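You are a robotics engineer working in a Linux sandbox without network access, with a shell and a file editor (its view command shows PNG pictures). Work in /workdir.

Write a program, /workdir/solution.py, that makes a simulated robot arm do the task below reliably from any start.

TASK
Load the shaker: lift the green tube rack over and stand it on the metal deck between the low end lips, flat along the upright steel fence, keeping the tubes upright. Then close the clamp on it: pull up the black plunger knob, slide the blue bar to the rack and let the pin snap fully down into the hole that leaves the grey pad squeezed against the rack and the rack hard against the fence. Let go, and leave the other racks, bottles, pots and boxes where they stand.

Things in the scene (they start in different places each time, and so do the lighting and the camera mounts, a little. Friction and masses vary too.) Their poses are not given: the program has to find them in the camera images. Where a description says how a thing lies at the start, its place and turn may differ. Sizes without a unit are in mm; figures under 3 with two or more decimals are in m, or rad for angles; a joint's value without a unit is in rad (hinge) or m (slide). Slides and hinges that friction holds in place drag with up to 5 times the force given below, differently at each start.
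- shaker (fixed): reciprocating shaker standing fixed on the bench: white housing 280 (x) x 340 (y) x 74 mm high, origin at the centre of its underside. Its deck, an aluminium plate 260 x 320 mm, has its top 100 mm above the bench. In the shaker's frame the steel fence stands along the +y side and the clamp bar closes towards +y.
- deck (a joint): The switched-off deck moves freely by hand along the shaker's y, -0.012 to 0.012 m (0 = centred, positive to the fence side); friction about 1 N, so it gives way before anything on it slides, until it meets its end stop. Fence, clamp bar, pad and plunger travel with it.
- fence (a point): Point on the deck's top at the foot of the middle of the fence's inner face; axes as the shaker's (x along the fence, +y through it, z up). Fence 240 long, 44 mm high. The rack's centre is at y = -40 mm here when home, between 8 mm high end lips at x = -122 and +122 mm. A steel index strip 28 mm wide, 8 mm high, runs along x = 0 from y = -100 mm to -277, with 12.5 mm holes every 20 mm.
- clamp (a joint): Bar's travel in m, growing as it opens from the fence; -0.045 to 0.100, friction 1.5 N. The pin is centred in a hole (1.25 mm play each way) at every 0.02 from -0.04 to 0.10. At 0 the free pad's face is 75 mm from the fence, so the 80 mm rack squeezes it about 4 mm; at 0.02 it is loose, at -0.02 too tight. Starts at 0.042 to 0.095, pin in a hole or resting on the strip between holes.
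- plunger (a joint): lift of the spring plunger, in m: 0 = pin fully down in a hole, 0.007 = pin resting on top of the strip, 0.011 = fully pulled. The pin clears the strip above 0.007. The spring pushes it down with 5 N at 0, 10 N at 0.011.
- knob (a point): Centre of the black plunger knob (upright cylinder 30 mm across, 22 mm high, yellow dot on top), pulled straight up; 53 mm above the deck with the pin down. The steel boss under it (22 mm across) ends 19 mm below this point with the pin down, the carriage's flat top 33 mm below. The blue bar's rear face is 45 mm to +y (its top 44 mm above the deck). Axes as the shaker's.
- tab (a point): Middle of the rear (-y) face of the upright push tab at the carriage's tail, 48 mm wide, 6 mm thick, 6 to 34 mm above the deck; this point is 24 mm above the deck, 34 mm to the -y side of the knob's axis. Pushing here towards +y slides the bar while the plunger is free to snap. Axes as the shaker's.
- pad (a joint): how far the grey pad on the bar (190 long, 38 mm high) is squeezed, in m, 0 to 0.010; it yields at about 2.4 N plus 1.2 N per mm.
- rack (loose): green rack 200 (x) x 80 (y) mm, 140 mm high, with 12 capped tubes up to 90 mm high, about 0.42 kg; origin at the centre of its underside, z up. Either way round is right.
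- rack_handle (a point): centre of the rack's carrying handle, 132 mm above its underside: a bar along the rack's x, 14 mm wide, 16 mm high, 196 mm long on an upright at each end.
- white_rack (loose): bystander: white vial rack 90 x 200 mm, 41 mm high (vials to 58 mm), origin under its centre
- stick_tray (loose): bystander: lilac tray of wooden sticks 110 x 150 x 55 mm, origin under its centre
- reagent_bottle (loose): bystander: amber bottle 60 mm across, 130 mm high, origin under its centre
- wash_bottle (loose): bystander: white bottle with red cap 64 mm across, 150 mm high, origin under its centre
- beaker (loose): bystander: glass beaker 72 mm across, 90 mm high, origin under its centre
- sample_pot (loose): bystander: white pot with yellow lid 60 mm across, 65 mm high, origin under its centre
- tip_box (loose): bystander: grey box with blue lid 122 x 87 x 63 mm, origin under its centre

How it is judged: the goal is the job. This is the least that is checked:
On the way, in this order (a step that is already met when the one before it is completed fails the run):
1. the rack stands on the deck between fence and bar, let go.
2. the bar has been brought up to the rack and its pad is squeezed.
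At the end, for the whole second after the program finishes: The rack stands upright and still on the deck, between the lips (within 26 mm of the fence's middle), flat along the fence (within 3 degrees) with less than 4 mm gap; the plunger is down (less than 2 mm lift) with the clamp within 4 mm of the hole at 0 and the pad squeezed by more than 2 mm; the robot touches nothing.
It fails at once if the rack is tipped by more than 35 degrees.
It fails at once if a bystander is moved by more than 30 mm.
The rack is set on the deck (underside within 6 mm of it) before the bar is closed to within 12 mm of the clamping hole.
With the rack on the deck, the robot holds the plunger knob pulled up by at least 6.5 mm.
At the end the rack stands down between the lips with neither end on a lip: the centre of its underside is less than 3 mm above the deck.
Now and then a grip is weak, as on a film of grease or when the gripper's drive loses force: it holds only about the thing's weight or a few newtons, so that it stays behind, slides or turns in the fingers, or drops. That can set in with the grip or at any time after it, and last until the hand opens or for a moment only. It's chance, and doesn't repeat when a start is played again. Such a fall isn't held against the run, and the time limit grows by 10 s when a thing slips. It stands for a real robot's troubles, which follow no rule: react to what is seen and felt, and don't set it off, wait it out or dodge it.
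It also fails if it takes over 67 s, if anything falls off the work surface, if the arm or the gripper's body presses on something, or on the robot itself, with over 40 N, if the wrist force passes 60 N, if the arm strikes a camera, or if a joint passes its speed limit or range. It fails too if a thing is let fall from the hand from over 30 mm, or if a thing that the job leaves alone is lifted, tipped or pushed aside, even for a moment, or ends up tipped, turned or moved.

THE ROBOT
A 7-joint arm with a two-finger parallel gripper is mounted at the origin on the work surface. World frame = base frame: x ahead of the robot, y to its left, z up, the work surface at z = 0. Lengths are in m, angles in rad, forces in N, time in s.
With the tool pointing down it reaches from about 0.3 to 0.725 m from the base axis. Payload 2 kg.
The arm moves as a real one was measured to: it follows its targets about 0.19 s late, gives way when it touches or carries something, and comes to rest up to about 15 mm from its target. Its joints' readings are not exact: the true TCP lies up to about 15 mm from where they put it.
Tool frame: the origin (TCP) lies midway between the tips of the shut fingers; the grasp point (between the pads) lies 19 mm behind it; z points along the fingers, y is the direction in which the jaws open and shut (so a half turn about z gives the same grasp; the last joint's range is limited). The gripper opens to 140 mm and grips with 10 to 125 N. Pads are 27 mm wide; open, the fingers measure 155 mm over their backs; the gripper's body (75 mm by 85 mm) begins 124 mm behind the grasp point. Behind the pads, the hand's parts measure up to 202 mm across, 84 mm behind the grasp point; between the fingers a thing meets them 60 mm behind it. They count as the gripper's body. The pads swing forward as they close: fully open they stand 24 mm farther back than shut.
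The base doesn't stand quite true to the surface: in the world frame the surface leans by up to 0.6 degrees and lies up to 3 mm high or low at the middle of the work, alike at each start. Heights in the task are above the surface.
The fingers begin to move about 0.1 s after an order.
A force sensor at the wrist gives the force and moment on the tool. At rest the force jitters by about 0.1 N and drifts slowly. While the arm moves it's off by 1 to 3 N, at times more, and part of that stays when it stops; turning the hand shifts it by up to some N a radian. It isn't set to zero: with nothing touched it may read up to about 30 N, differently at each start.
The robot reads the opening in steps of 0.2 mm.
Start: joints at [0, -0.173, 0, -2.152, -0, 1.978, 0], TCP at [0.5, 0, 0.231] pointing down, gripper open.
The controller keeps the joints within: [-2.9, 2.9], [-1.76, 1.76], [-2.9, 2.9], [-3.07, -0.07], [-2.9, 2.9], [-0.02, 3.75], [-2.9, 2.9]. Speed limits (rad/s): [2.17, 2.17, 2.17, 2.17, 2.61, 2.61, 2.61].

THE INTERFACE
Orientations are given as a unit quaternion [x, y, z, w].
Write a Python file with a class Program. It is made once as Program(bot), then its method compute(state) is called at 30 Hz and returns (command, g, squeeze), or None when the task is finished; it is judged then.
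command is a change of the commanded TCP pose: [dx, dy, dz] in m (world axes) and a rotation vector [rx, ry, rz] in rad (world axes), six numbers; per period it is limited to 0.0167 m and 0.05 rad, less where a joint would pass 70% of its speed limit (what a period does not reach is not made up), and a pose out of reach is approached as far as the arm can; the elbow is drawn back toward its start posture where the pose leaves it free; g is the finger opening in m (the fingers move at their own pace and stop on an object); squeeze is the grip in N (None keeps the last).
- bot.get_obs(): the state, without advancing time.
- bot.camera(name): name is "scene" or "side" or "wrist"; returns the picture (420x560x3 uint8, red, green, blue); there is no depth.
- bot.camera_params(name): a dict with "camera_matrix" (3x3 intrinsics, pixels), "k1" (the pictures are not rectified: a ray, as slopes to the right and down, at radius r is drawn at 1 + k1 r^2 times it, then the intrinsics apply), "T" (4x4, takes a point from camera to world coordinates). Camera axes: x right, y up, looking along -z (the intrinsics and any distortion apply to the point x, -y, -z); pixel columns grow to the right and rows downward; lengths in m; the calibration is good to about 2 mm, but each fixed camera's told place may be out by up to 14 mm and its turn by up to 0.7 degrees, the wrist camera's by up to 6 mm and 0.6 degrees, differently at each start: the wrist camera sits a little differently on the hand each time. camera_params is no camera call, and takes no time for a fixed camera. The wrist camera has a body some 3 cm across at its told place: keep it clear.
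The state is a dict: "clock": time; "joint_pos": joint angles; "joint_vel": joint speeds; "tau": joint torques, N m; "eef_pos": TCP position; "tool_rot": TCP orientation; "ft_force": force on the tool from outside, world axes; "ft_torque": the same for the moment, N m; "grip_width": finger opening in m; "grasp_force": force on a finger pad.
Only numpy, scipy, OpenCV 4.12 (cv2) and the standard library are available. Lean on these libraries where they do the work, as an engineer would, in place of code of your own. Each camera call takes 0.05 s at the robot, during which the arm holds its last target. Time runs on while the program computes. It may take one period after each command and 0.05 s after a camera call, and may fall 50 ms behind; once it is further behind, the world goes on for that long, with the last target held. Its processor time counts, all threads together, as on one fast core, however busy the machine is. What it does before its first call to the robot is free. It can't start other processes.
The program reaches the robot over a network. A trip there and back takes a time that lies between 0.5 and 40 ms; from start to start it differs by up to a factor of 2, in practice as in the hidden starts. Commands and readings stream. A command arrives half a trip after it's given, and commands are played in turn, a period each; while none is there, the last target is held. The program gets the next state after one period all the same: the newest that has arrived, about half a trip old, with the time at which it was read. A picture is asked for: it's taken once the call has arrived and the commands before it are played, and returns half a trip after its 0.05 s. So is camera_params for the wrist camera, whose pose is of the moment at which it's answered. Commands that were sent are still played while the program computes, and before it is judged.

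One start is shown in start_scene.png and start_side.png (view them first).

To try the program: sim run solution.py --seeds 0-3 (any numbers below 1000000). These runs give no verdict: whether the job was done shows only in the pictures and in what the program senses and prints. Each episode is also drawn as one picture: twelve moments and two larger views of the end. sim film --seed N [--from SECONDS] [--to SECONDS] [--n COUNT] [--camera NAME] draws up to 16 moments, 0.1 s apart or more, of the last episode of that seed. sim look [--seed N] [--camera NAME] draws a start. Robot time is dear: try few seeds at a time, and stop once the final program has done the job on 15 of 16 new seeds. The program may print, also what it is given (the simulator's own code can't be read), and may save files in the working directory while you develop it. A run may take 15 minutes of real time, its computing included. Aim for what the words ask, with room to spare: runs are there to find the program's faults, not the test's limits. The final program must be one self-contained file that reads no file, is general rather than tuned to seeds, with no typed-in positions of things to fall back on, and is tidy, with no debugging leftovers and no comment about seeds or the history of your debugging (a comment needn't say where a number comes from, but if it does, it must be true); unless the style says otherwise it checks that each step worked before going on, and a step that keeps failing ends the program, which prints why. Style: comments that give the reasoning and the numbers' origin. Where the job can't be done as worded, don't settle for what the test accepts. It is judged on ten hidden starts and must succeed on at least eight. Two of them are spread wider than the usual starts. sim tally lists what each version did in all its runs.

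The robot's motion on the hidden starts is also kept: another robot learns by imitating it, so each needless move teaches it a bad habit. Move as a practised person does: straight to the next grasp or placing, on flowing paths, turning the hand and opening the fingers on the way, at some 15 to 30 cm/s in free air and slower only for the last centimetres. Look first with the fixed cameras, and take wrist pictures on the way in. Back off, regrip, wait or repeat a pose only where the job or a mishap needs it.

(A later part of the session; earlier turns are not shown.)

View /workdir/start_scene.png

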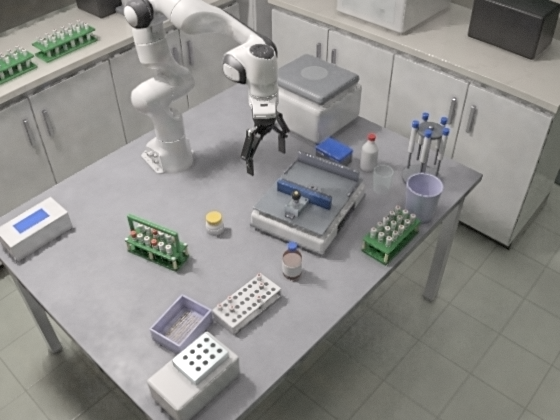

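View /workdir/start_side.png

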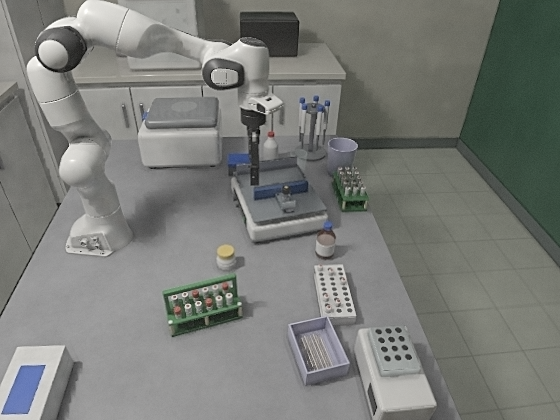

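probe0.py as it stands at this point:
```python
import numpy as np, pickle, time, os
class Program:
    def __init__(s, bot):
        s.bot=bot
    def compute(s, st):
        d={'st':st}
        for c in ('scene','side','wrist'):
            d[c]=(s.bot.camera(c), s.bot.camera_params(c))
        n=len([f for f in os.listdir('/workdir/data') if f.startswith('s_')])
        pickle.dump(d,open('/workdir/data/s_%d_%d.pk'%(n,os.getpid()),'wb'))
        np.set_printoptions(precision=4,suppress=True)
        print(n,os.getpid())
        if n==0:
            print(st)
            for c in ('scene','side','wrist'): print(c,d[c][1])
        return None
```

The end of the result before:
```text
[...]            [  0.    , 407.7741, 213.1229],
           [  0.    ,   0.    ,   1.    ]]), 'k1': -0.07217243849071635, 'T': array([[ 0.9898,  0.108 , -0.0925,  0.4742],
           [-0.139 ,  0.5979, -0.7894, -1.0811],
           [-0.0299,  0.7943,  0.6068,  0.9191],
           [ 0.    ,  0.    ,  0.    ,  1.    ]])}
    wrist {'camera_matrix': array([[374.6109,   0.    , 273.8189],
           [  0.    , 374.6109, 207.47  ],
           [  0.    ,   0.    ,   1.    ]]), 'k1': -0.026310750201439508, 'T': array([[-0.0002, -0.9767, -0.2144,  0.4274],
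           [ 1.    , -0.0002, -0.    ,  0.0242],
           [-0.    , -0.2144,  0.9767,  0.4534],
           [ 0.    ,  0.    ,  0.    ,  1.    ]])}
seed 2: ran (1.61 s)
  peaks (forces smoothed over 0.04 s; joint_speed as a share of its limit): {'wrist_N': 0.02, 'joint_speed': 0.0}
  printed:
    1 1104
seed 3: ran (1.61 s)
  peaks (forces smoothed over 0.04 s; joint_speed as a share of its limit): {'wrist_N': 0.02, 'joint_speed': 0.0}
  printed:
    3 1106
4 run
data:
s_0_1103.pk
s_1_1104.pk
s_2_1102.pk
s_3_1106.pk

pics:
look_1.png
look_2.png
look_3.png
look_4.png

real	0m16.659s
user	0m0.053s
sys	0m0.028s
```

```bash
cd /workdir; sim run probe0.py --seeds 4-15 | grep -A0 -E "^seed|^    [0-9]+ [0-9]+" | paste - - ; cat > mont.py <<'E'
import pickle,glob,cv2,numpy as np,sys
fs=sorted(glob.glob('data/s_*.pk'),key=lambda f:int(f.split('_')[-1][:-3]))
D=[pickle.load(open(f,'rb')) for f in fs]
for c,box in (('scene',(100,100,460,360)),('side',(80,120,440,380)),('wrist',(0,0,560,420))):
    ims=[cv2.resize(d[c][0][box[1]:box[3],box[0]:box[2],::-1],(480,350),interpolation=cv2.INTER_CUBIC) for d in D]
    cv2.imwrite('m_%s.png'%c,np.vstack([np.hstack(ims[i:i+4]) for i in range(0,16,4)]))
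print(fs)
E
python3 mont.py
```

```text
seed 4: ran (1.61 s)	--
    6 1660	seed 5: ran (1.6 s)
--	    7 1656
seed 6: ran (1.61 s)	--
    5 1662	seed 7: ran (1.61 s)
--	    4 1661
seed 8: ran (1.61 s)	--
    9 2190	seed 9: ran (1.58 s)
--	    8 2193
seed 10: ran (1.61 s)	--
    10 2196	seed 11: ran (1.61 s)
--	    11 2199
seed 12: ran (1.57 s)	--
    12 2722	seed 13: ran (1.6 s)
--	    14 2725
seed 14: ran (1.57 s)	--
    13 2728	seed 15: ran (1.57 s)
--	    15 2731
['data/s_2_1102.pk', 'data/s_0_1103.pk', 'data/s_1_1104.pk', 'data/s_3_1106.pk', 'data/s_7_1656.pk', 'data/s_6_1660.pk', 'data/s_4_1661.pk', 'data/s_5_1662.pk', 'data/s_9_2190.pk', 'data/s_8_2193.pk', 'data/s_10_2196.pk', 'data/s_11_2199.pk', 'data/s_12_2722.pk', 'data/s_14_2725.pk', 'data/s_13_2728.pk', 'data/s_15_2731.pk']
```

View /workdir/m_scene.png

View /workdir/m_side.png

View /workdir/m_wrist.png

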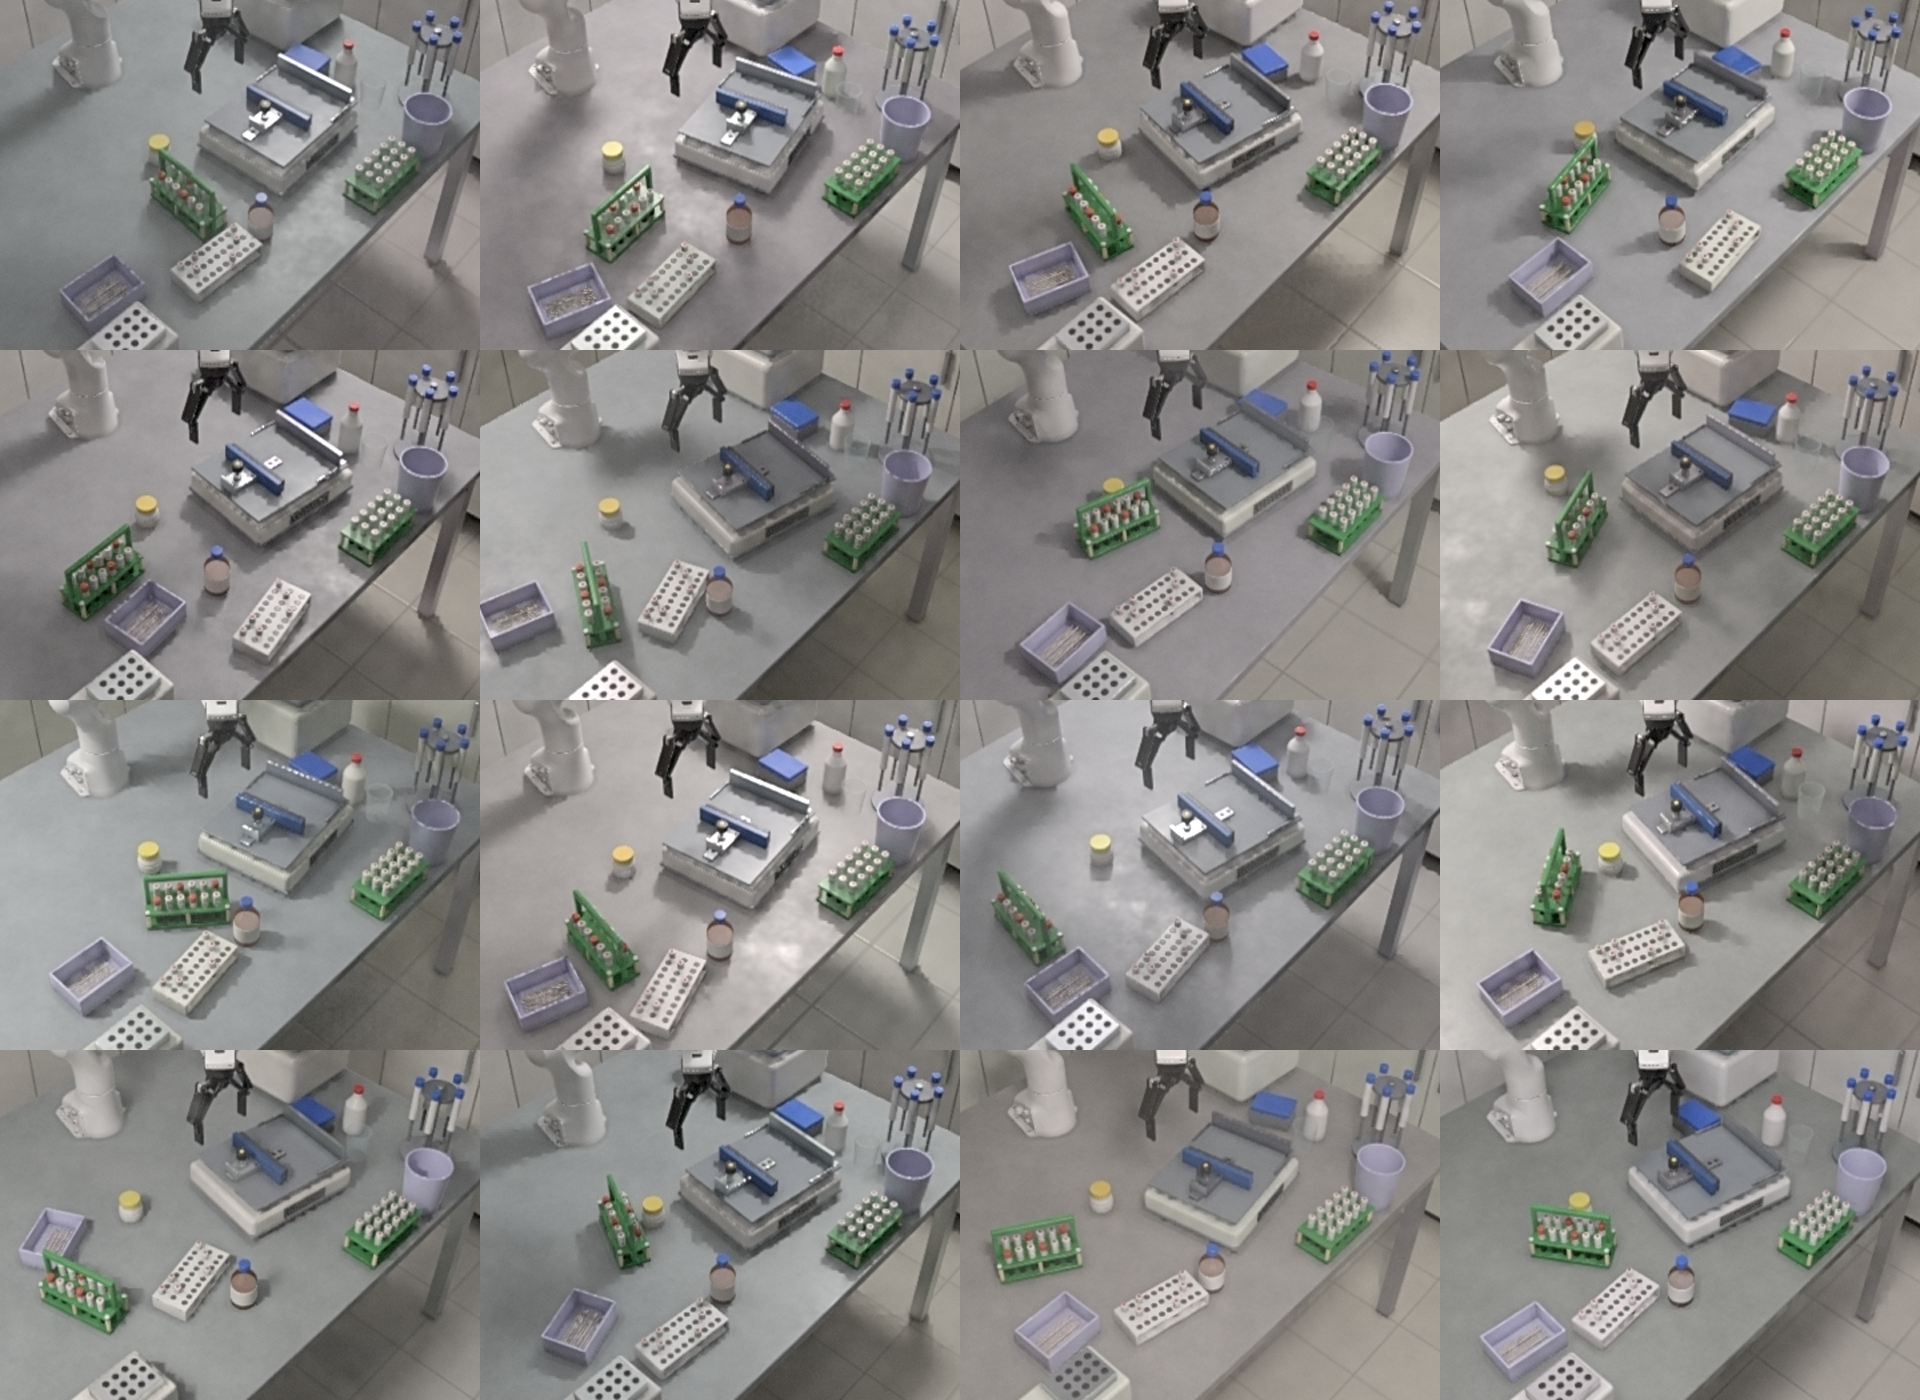

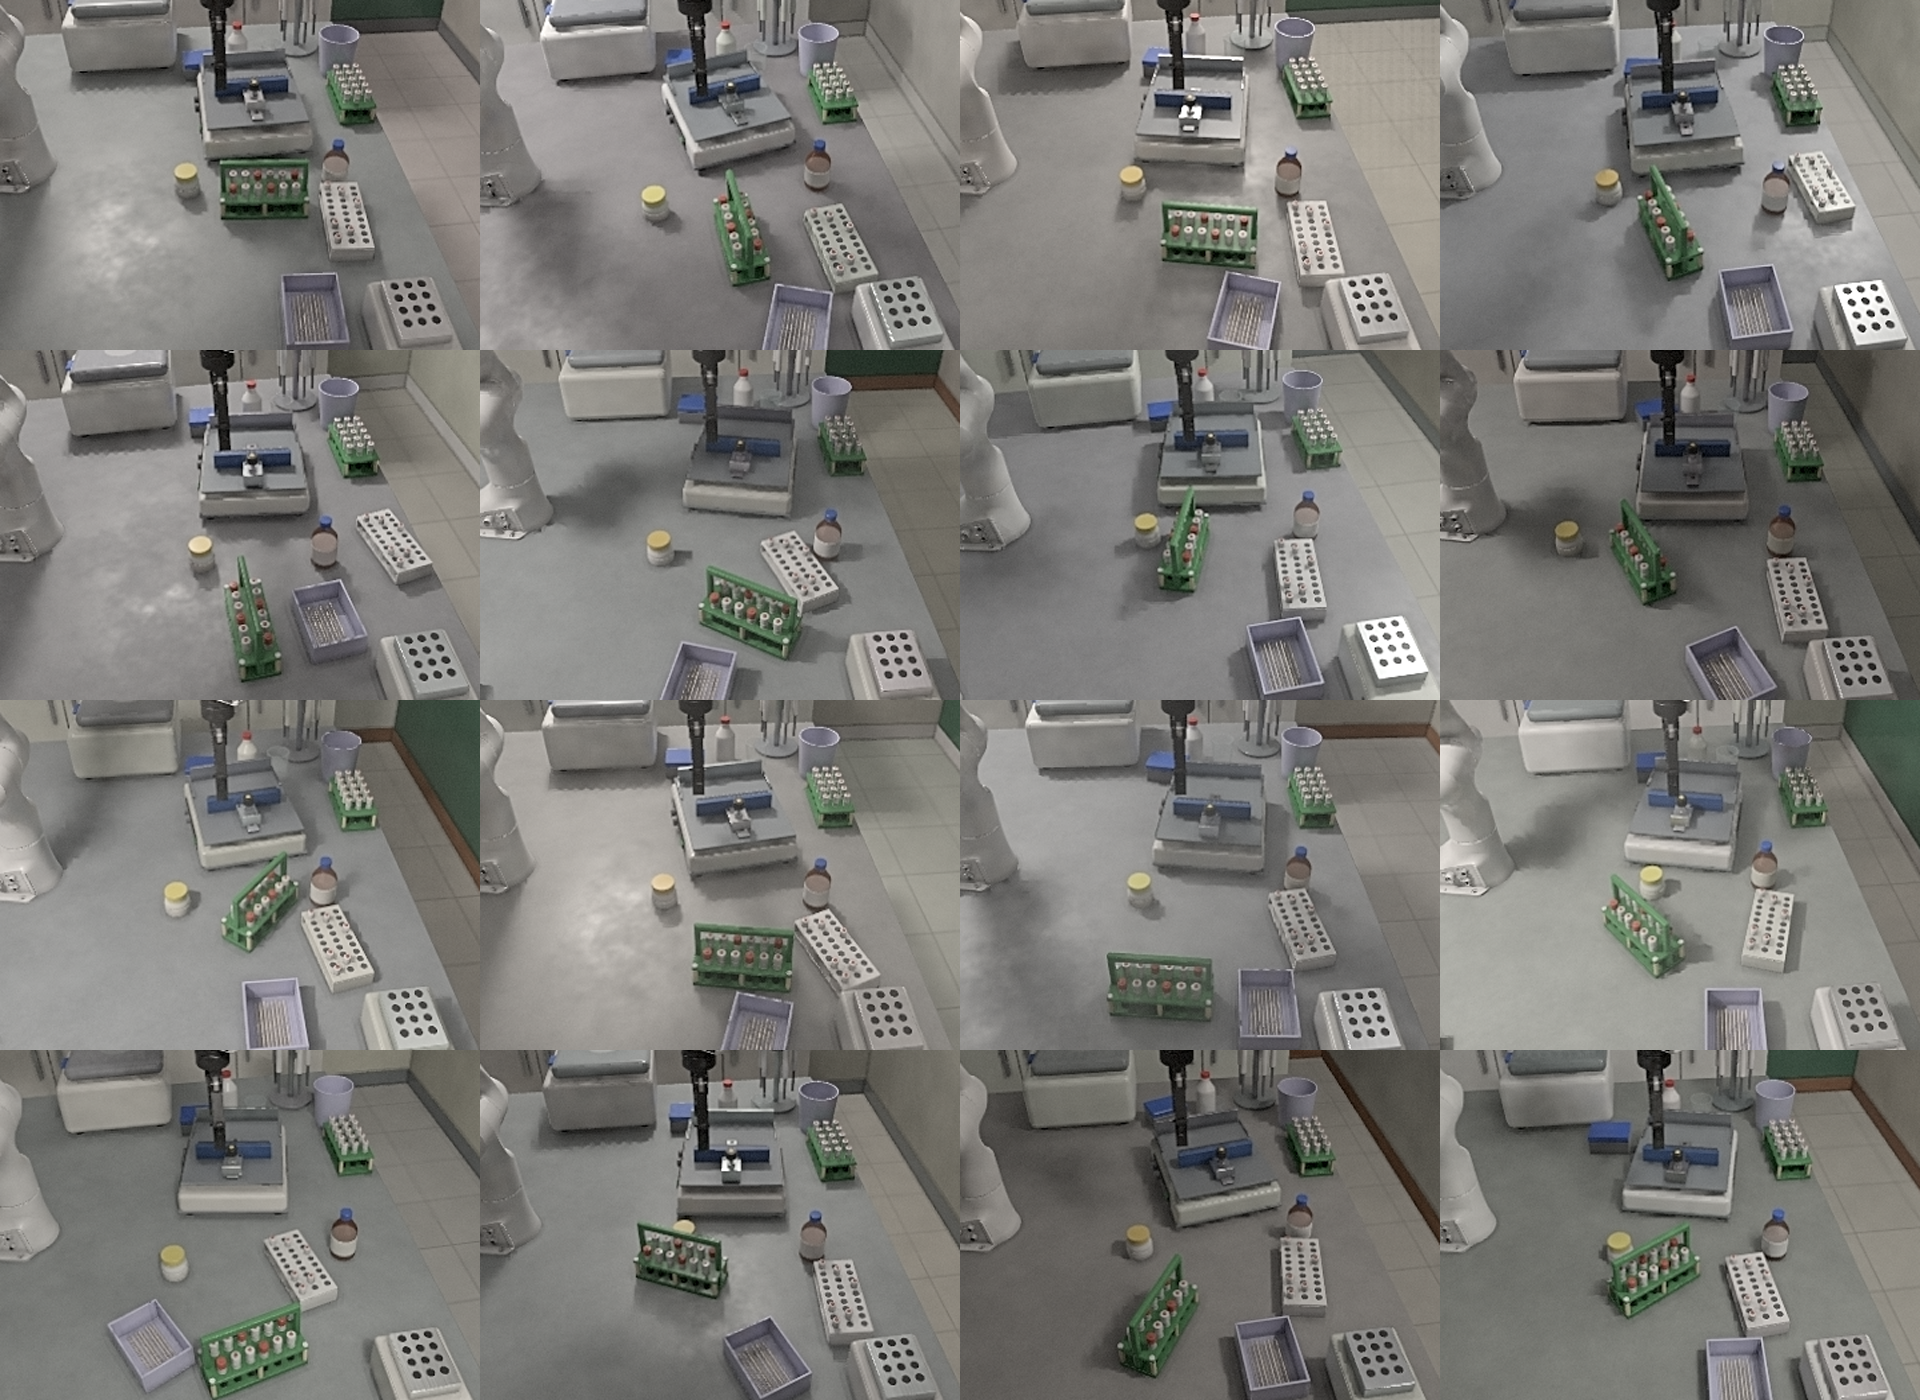

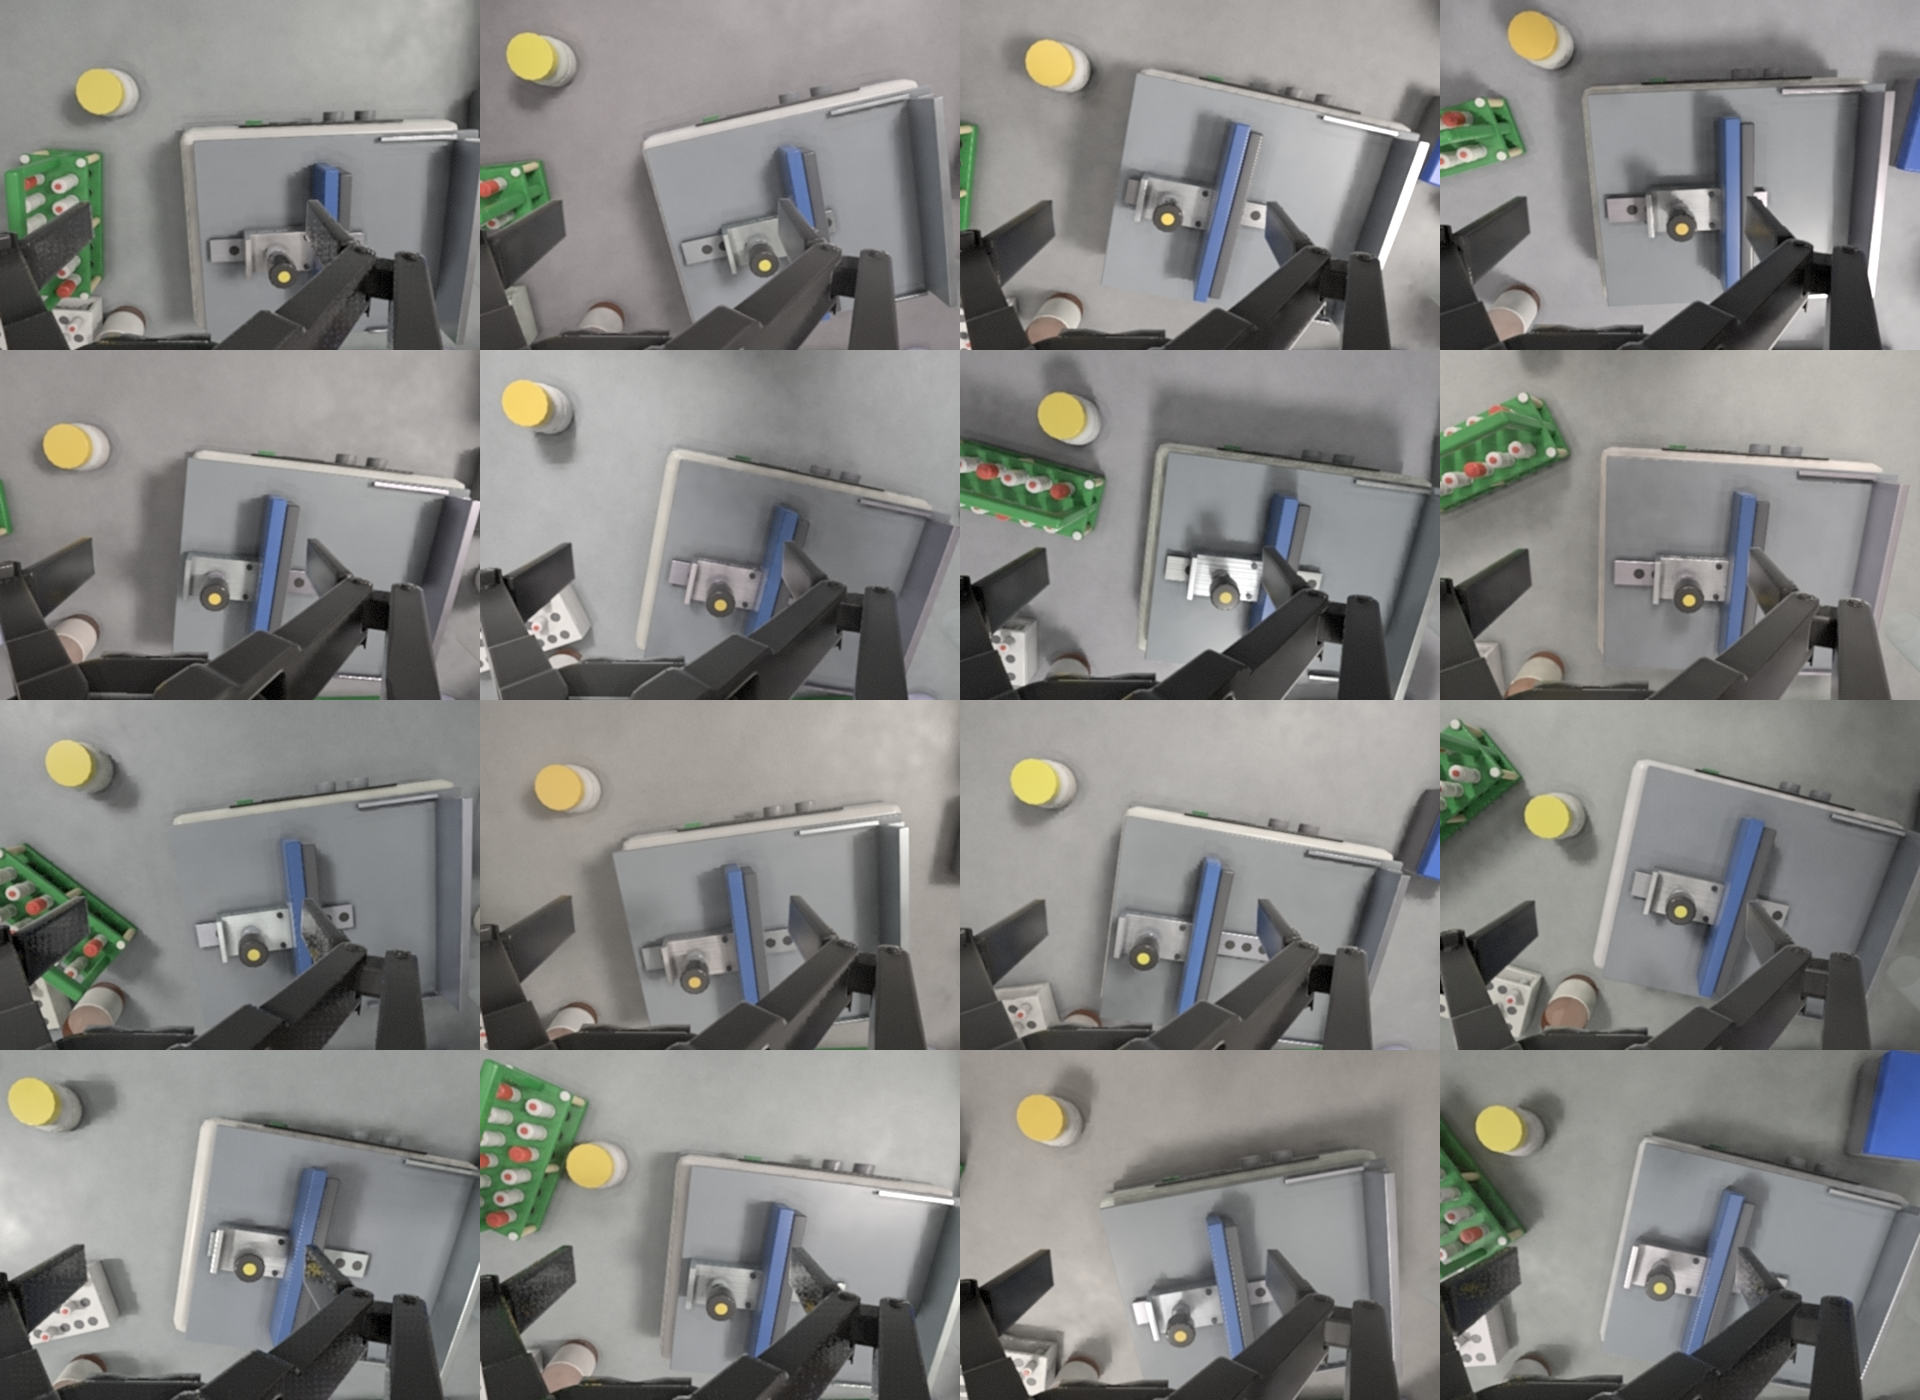

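```bash
cd /workdir; cat > common.py <<'E'
import pickle,glob,cv2,numpy as np,sys
from scipy.spatial.transform import Rotation as Rot
np.set_printoptions(precision=4,suppress=True,linewidth=160)
fs=sorted(glob.glob('/workdir/data/s_*.pk'),key=lambda f:int(f.split('_')[-1][:-3]))
D=[pickle.load(open(f,'rb')) for f in fs]
def zoom(im,box,k): return cv2.resize(np.ascontiguousarray(im[box[1]:box[3],box[0]:box[2],::-1]),None,fx=k,fy=k,interpolation=cv2.INTER_CUBIC)
def back(p,uv,z):
    K=p['camera_matrix'];T=p['T']
    d=(np.array(uv,float)-K[:2,2])/K[0,0]; u=d.copy()
    for _ in range(10): u=d/(1+p['k1']*(u@u))
    r=T[:3,:3]@np.array([u[0],-u[1],-1]); return T[:3,3]+r*(z-T[2,3])/r[2]
E
python3 - <<'E'
from common import *
for d in D:
    st=d['st'];p=d['wrist'][1];R=Rot.from_quat(st['tool_rot']).as_matrix()
    print(R.T@(p['T'][:3,3]-st['eef_pos']),Rot.from_matrix(R.T@p['T'][:3,:3]).as_euler('xyz',degrees=True),p['camera_matrix'][[0,0,1],[0,2,2]],round(p['k1'],3),st['eef_pos'],d['scene'][1]['T'][:3,3])
cv2.imwrite('a.png',zoom(D[2]['wrist'][0],(0,0,560,420),3))
cv2.imwrite('b.png',np.vstack([np.hstack([zoom(D[0]['wrist'][0],(0,160,160,400),4),zoom(D[6]['wrist'][0],(0,40,200,280),4)]),np.hstack([zoom(D[2]['side'][0],(210,250,330,340),6),zoom(D[14]['scene'][0],(100,200,220,290),6)])]))
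E
```

View /workdir/a.png

View /workdir/b.png

```text
[-0.0722 -0.0242 -0.2232] [167.4932  -0.0013 -90.0112] [374.6109 273.8189 207.47  ] -0.026 [0.4992 0.     0.2301] [ 1.5098 -1.034   1.3947]
[-0.0722 -0.0242 -0.2232] [167.4935  -0.0015 -90.0107] [374.6109 273.8189 207.47  ] -0.026 [0.4992 0.     0.2301] [ 1.5158 -1.0531  1.3486]
[-0.0722 -0.0242 -0.2232] [167.494   -0.0011 -90.0101] [374.6109 273.8189 207.47  ] -0.026 [0.4992 0.     0.2301] [ 1.5264 -1.0214  1.3725]
[-0.0722 -0.0242 -0.2232] [167.4936  -0.002  -90.0112] [374.6109 273.8189 207.47  ] -0.026 [0.4992 0.     0.2301] [ 1.5283 -1.0351  1.3743]
[-0.0722 -0.0242 -0.2232] [167.4929  -0.0016 -90.0101] [374.6109 273.8189 207.47  ] -0.026 [0.4992 0.     0.2301] [ 1.5199 -1.0412  1.3772]
[-0.0722 -0.0242 -0.2232] [167.4938  -0.0016 -90.0101] [374.6109 273.8189 207.47  ] -0.026 [0.4992 0.     0.2301] [ 1.525  -1.0124  1.3808]
[-0.0722 -0.0242 -0.2232] [167.4925  -0.0016 -90.0111] [374.6109 273.8189 207.47  ] -0.026 [ 0.4992 -0.      0.2301] [ 1.5017 -1.0446  1.3507]
[-0.0722 -0.0242 -0.2232] [167.4942  -0.0011 -90.0109] [374.6109 273.8189 207.47  ] -0.026 [ 0.4992 -0.      0.2301] [ 1.5133 -1.0331  1.3861]
[-0.0722 -0.0242 -0.2232] [167.4945  -0.0019 -90.0118] [374.6109 273.8189 207.47  ] -0.026 [ 0.4992 -0.      0.2301] [ 1.5475 -1.03    1.3498]
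[-0.0722 -0.0242 -0.2232] [167.4949  -0.001  -90.0097] [374.6109 273.8189 207.47  ] -0.026 [0.4992 0.     0.2301] [ 1.5123 -1.0227  1.3636]
[-0.0722 -0.0242 -0.2232] [167.4932  -0.0017 -90.0106] [374.6109 273.8189 207.47  ] -0.026 [0.4992 0.     0.2301] [ 1.5128 -1.0219  1.3767]
[-0.0722 -0.0242 -0.2232] [167.4933  -0.0018 -90.0109] [374.6109 273.8189 207.47  ] -0.026 [0.4992 0.     0.2301] [ 1.503  -1.0155  1.3737]
[-0.0722 -0.0242 -0.2232] [167.4935  -0.0017 -90.0116] [374.6109 273.8189 207.47  ] -0.026 [0.4992 0.     0.2301] [ 1.5148 -1.0217  1.3826]
[-0.0722 -0.0242 -0.2232] [167.4938  -0.0015 -90.0105] [374.6109 273.8189 207.47  ] -0.026 [0.4992 0.     0.2301] [ 1.5301 -1.0268  1.3797]
[-0.0722 -0.0242 -0.2232] [167.4935  -0.0026 -90.0126] [374.6109 273.8189 207.47  ] -0.026 [ 0.4992 -0.      0.2301] [ 1.5261 -1.0378  1.3691]
[-0.0722 -0.0242 -0.2232] [167.4939  -0.0015 -90.0115] [374.6109 273.8189 207.47  ] -0.026 [ 0.4992 -0.      0.2301] [ 1.5089 -1.0574  1.3576]
```

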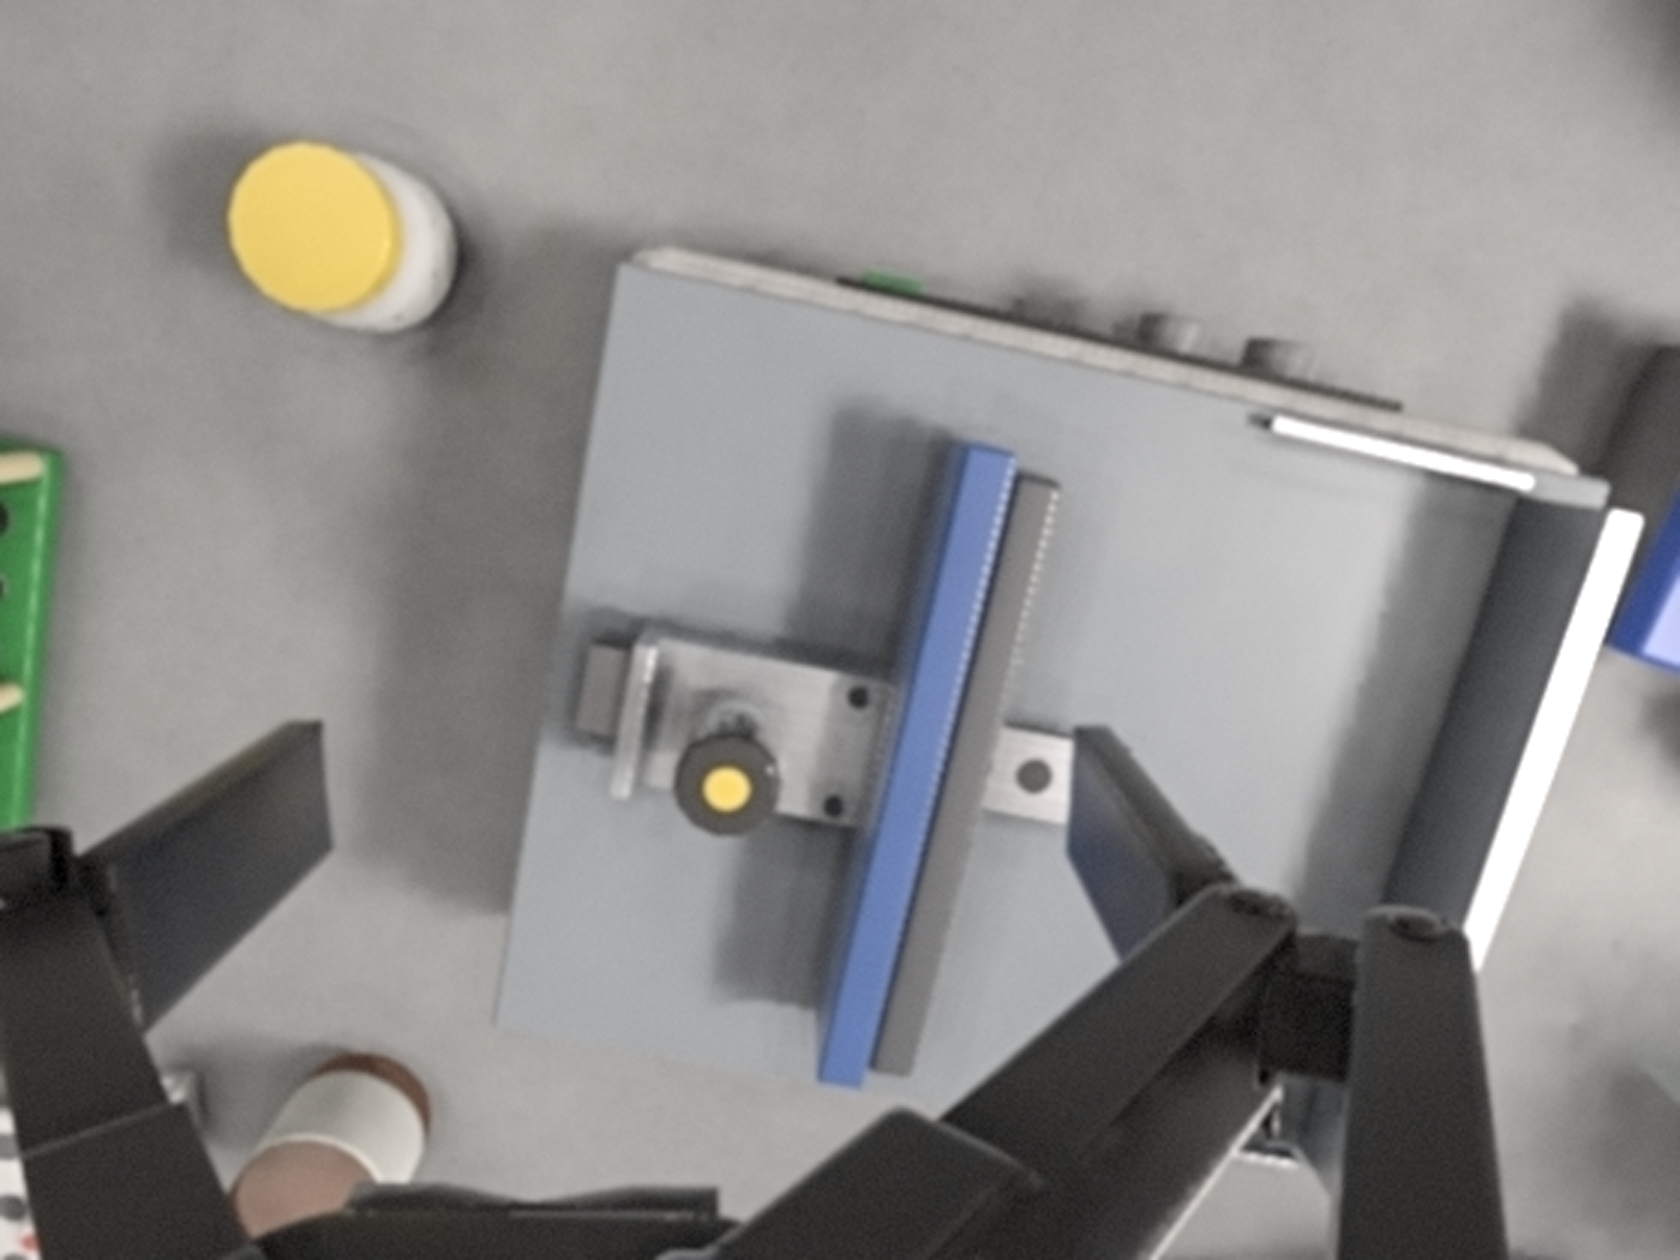

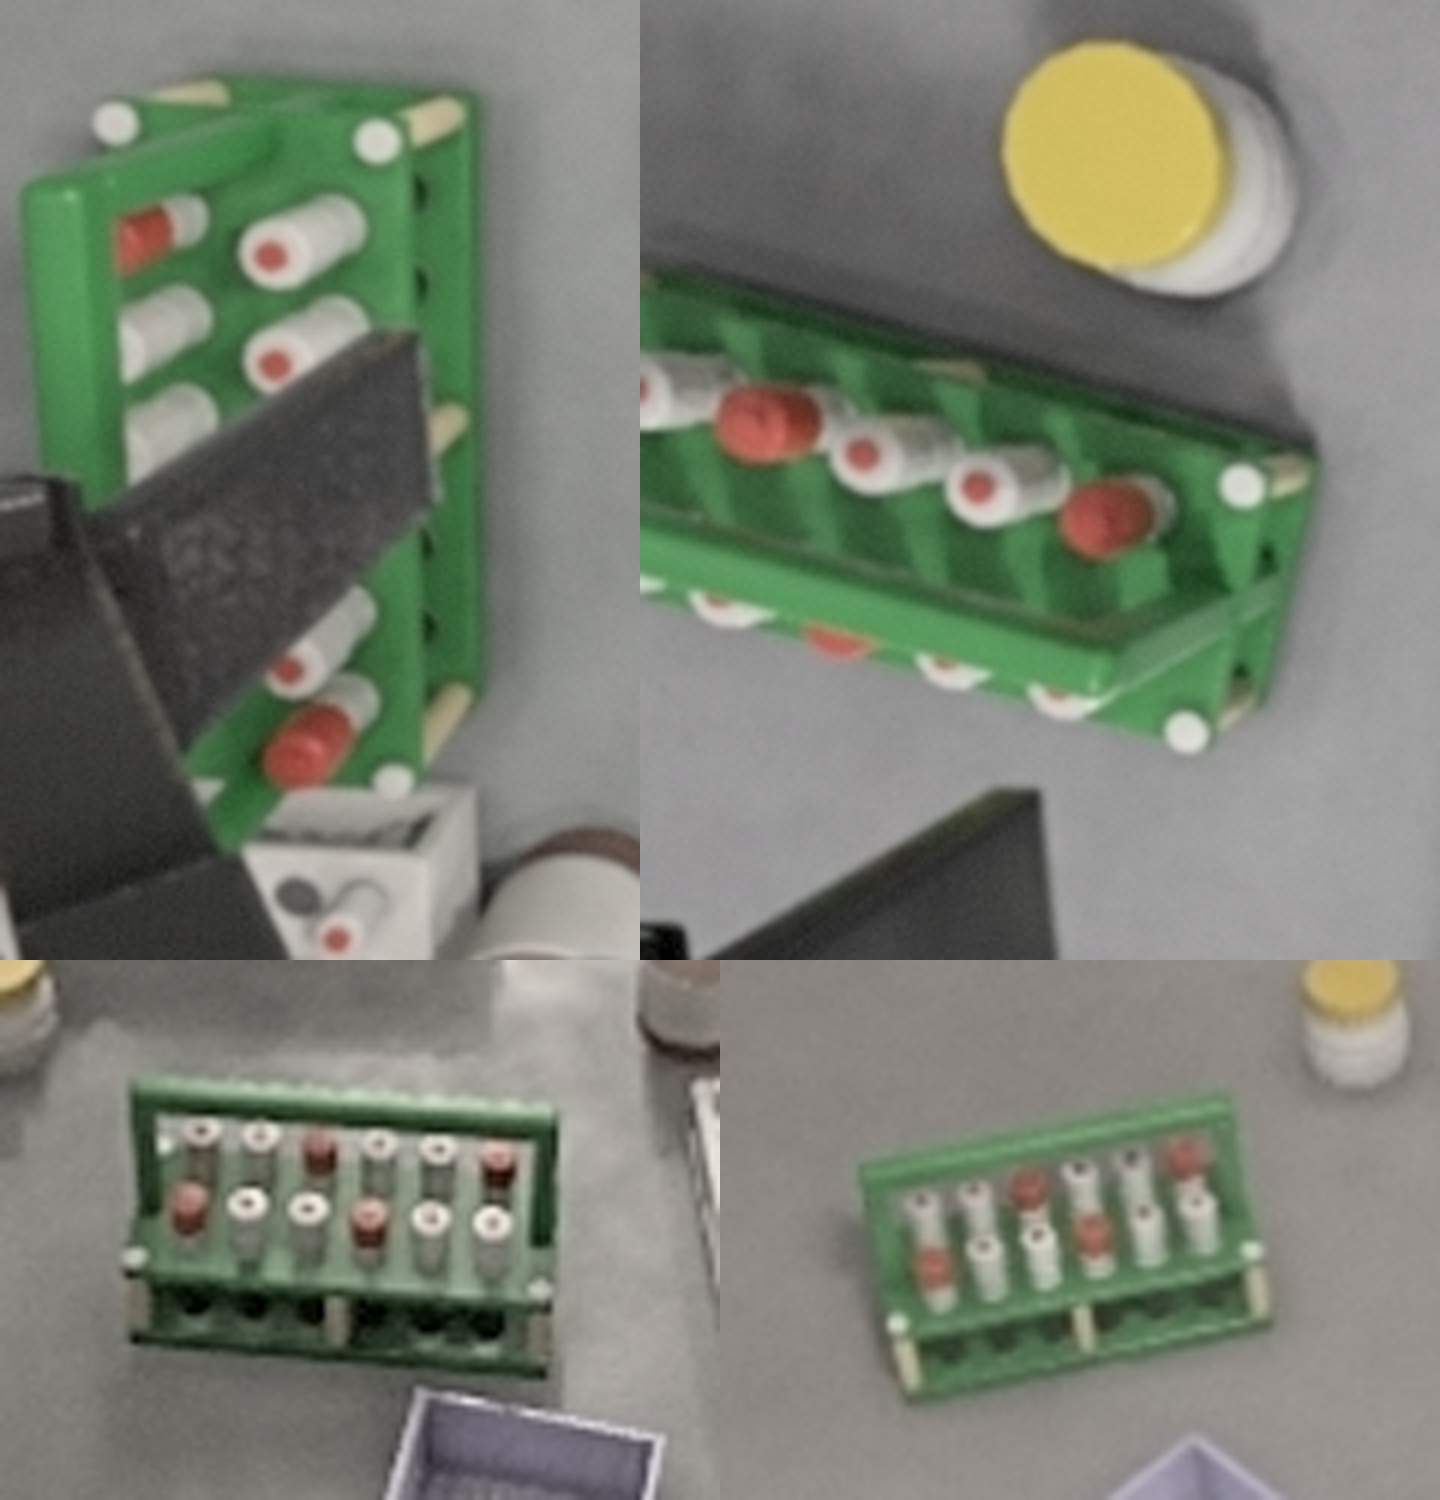

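```bash
cd /workdir; python3 - <<'E'
from common import *
p=D[2]['wrist'][1]
f=lambda X,z,dz=0: back(p,(np.array(X)+.5)/3-.5,z+dz)
for dz in (0,.003,-.003,.006):
  a,b,c=f((620,265),.1,dz),f((497,1022),.1,dz),f((1607,483),.1,dz); print(dz,np.linalg.norm(a-b),np.linalg.norm(a-c))
dz=0
a,b,c=f((620,265),.1,dz),f((497,1022),.1,dz),f((1607,483),.1,dz)
ey=(c-a)/np.linalg.norm(c-a);ex=np.array([ey[1],-ey[0],0]);o=(a+b)/2+ey*.16
for n,X,z in [('dot',(727,789),.164),('bar',(963,447),.144),('bar',(1015,453),.144),('bar',(822,1080),.144),('bar',(862,1087),.144),('pad',(1022,478),.14),('pad',(1058,484),.14),('pad',(908,1075),.14),('fence',(1613,511),.144),('fence',(1643,515),.144),('ffoot',(1508,500),.1),('lip',(1273,423),.108),('lip',(1533,483),.108),('hole',(1034,775),.108),('strip',(590,645),.108),('strip',(578,730),.108),('tab',(643,643),.134),('tab',(612,797),.134),('led',(865,280),.05),('led',(918,287),.05),('panel',(838,280),.06),('panel',(1400,406),.06),('screw',(858,697),.12),('screw',(833,805),.12)]:
    w=f(X,z,dz)-o; print(n,round(w@ex*1e3,1),round(w@ey*1e3,1))
print(o,np.arctan2(ex[1],ex[0]))
for X in [(320,721),(331,846),(1075,728),(1067,852)]: print(f(X,.2301+.024)-D[2]['st']['eef_pos'])
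cv2.imwrite('a.png',np.vstack([np.hstack([np.hstack([zoom(d['wrist'][0],(80,215,130,300),4),zoom(d['wrist'][0],(340,215,390,300),4)]) for d in D[i:i+4]]) for i in range(0,16,4)]))
E
```

View /workdir/a.png

```text
0 0.2596476106567329 0.3170337364543876
0.003 0.25744361093504214 0.3143426188078794
-0.003 0.2618516103784235 0.3197248541008958
0.006 0.2552396112133515 0.31165150116137114
dot 2.9 -96.4
bar -99.5 -52.1
bar -100.9 -37.8
bar 98.9 -49.7
bar 98.8 -37.0
pad -94.5 -33.5
pad -94.9 -23.3
pad 94.3 -23.1
fence -120.3 130.2
fence -121.0 139.0
ffoot -118.0 127.3
lip -125.0 43.5
lip -124.4 128.3
hole -0.5 -0.3
strip -13.7 -148.4
strip 14.9 -147.6
tab -24.8 -129.2
tab 24.3 -130.1
led -145.0 -85.8
led -146.5 -67.4
panel -142.3 -94.9
panel -142.0 104.3
screw -17.8 -62.9
screw 18.4 -63.1
[0.5542 0.0931 0.1   ] -0.20671474299215312
[-0.0094 -0.0693  0.024 ]
[ 0.0156 -0.0697  0.024 ]
[-0.0081  0.0711  0.024 ]
[0.0166 0.0708 0.024 ]
```

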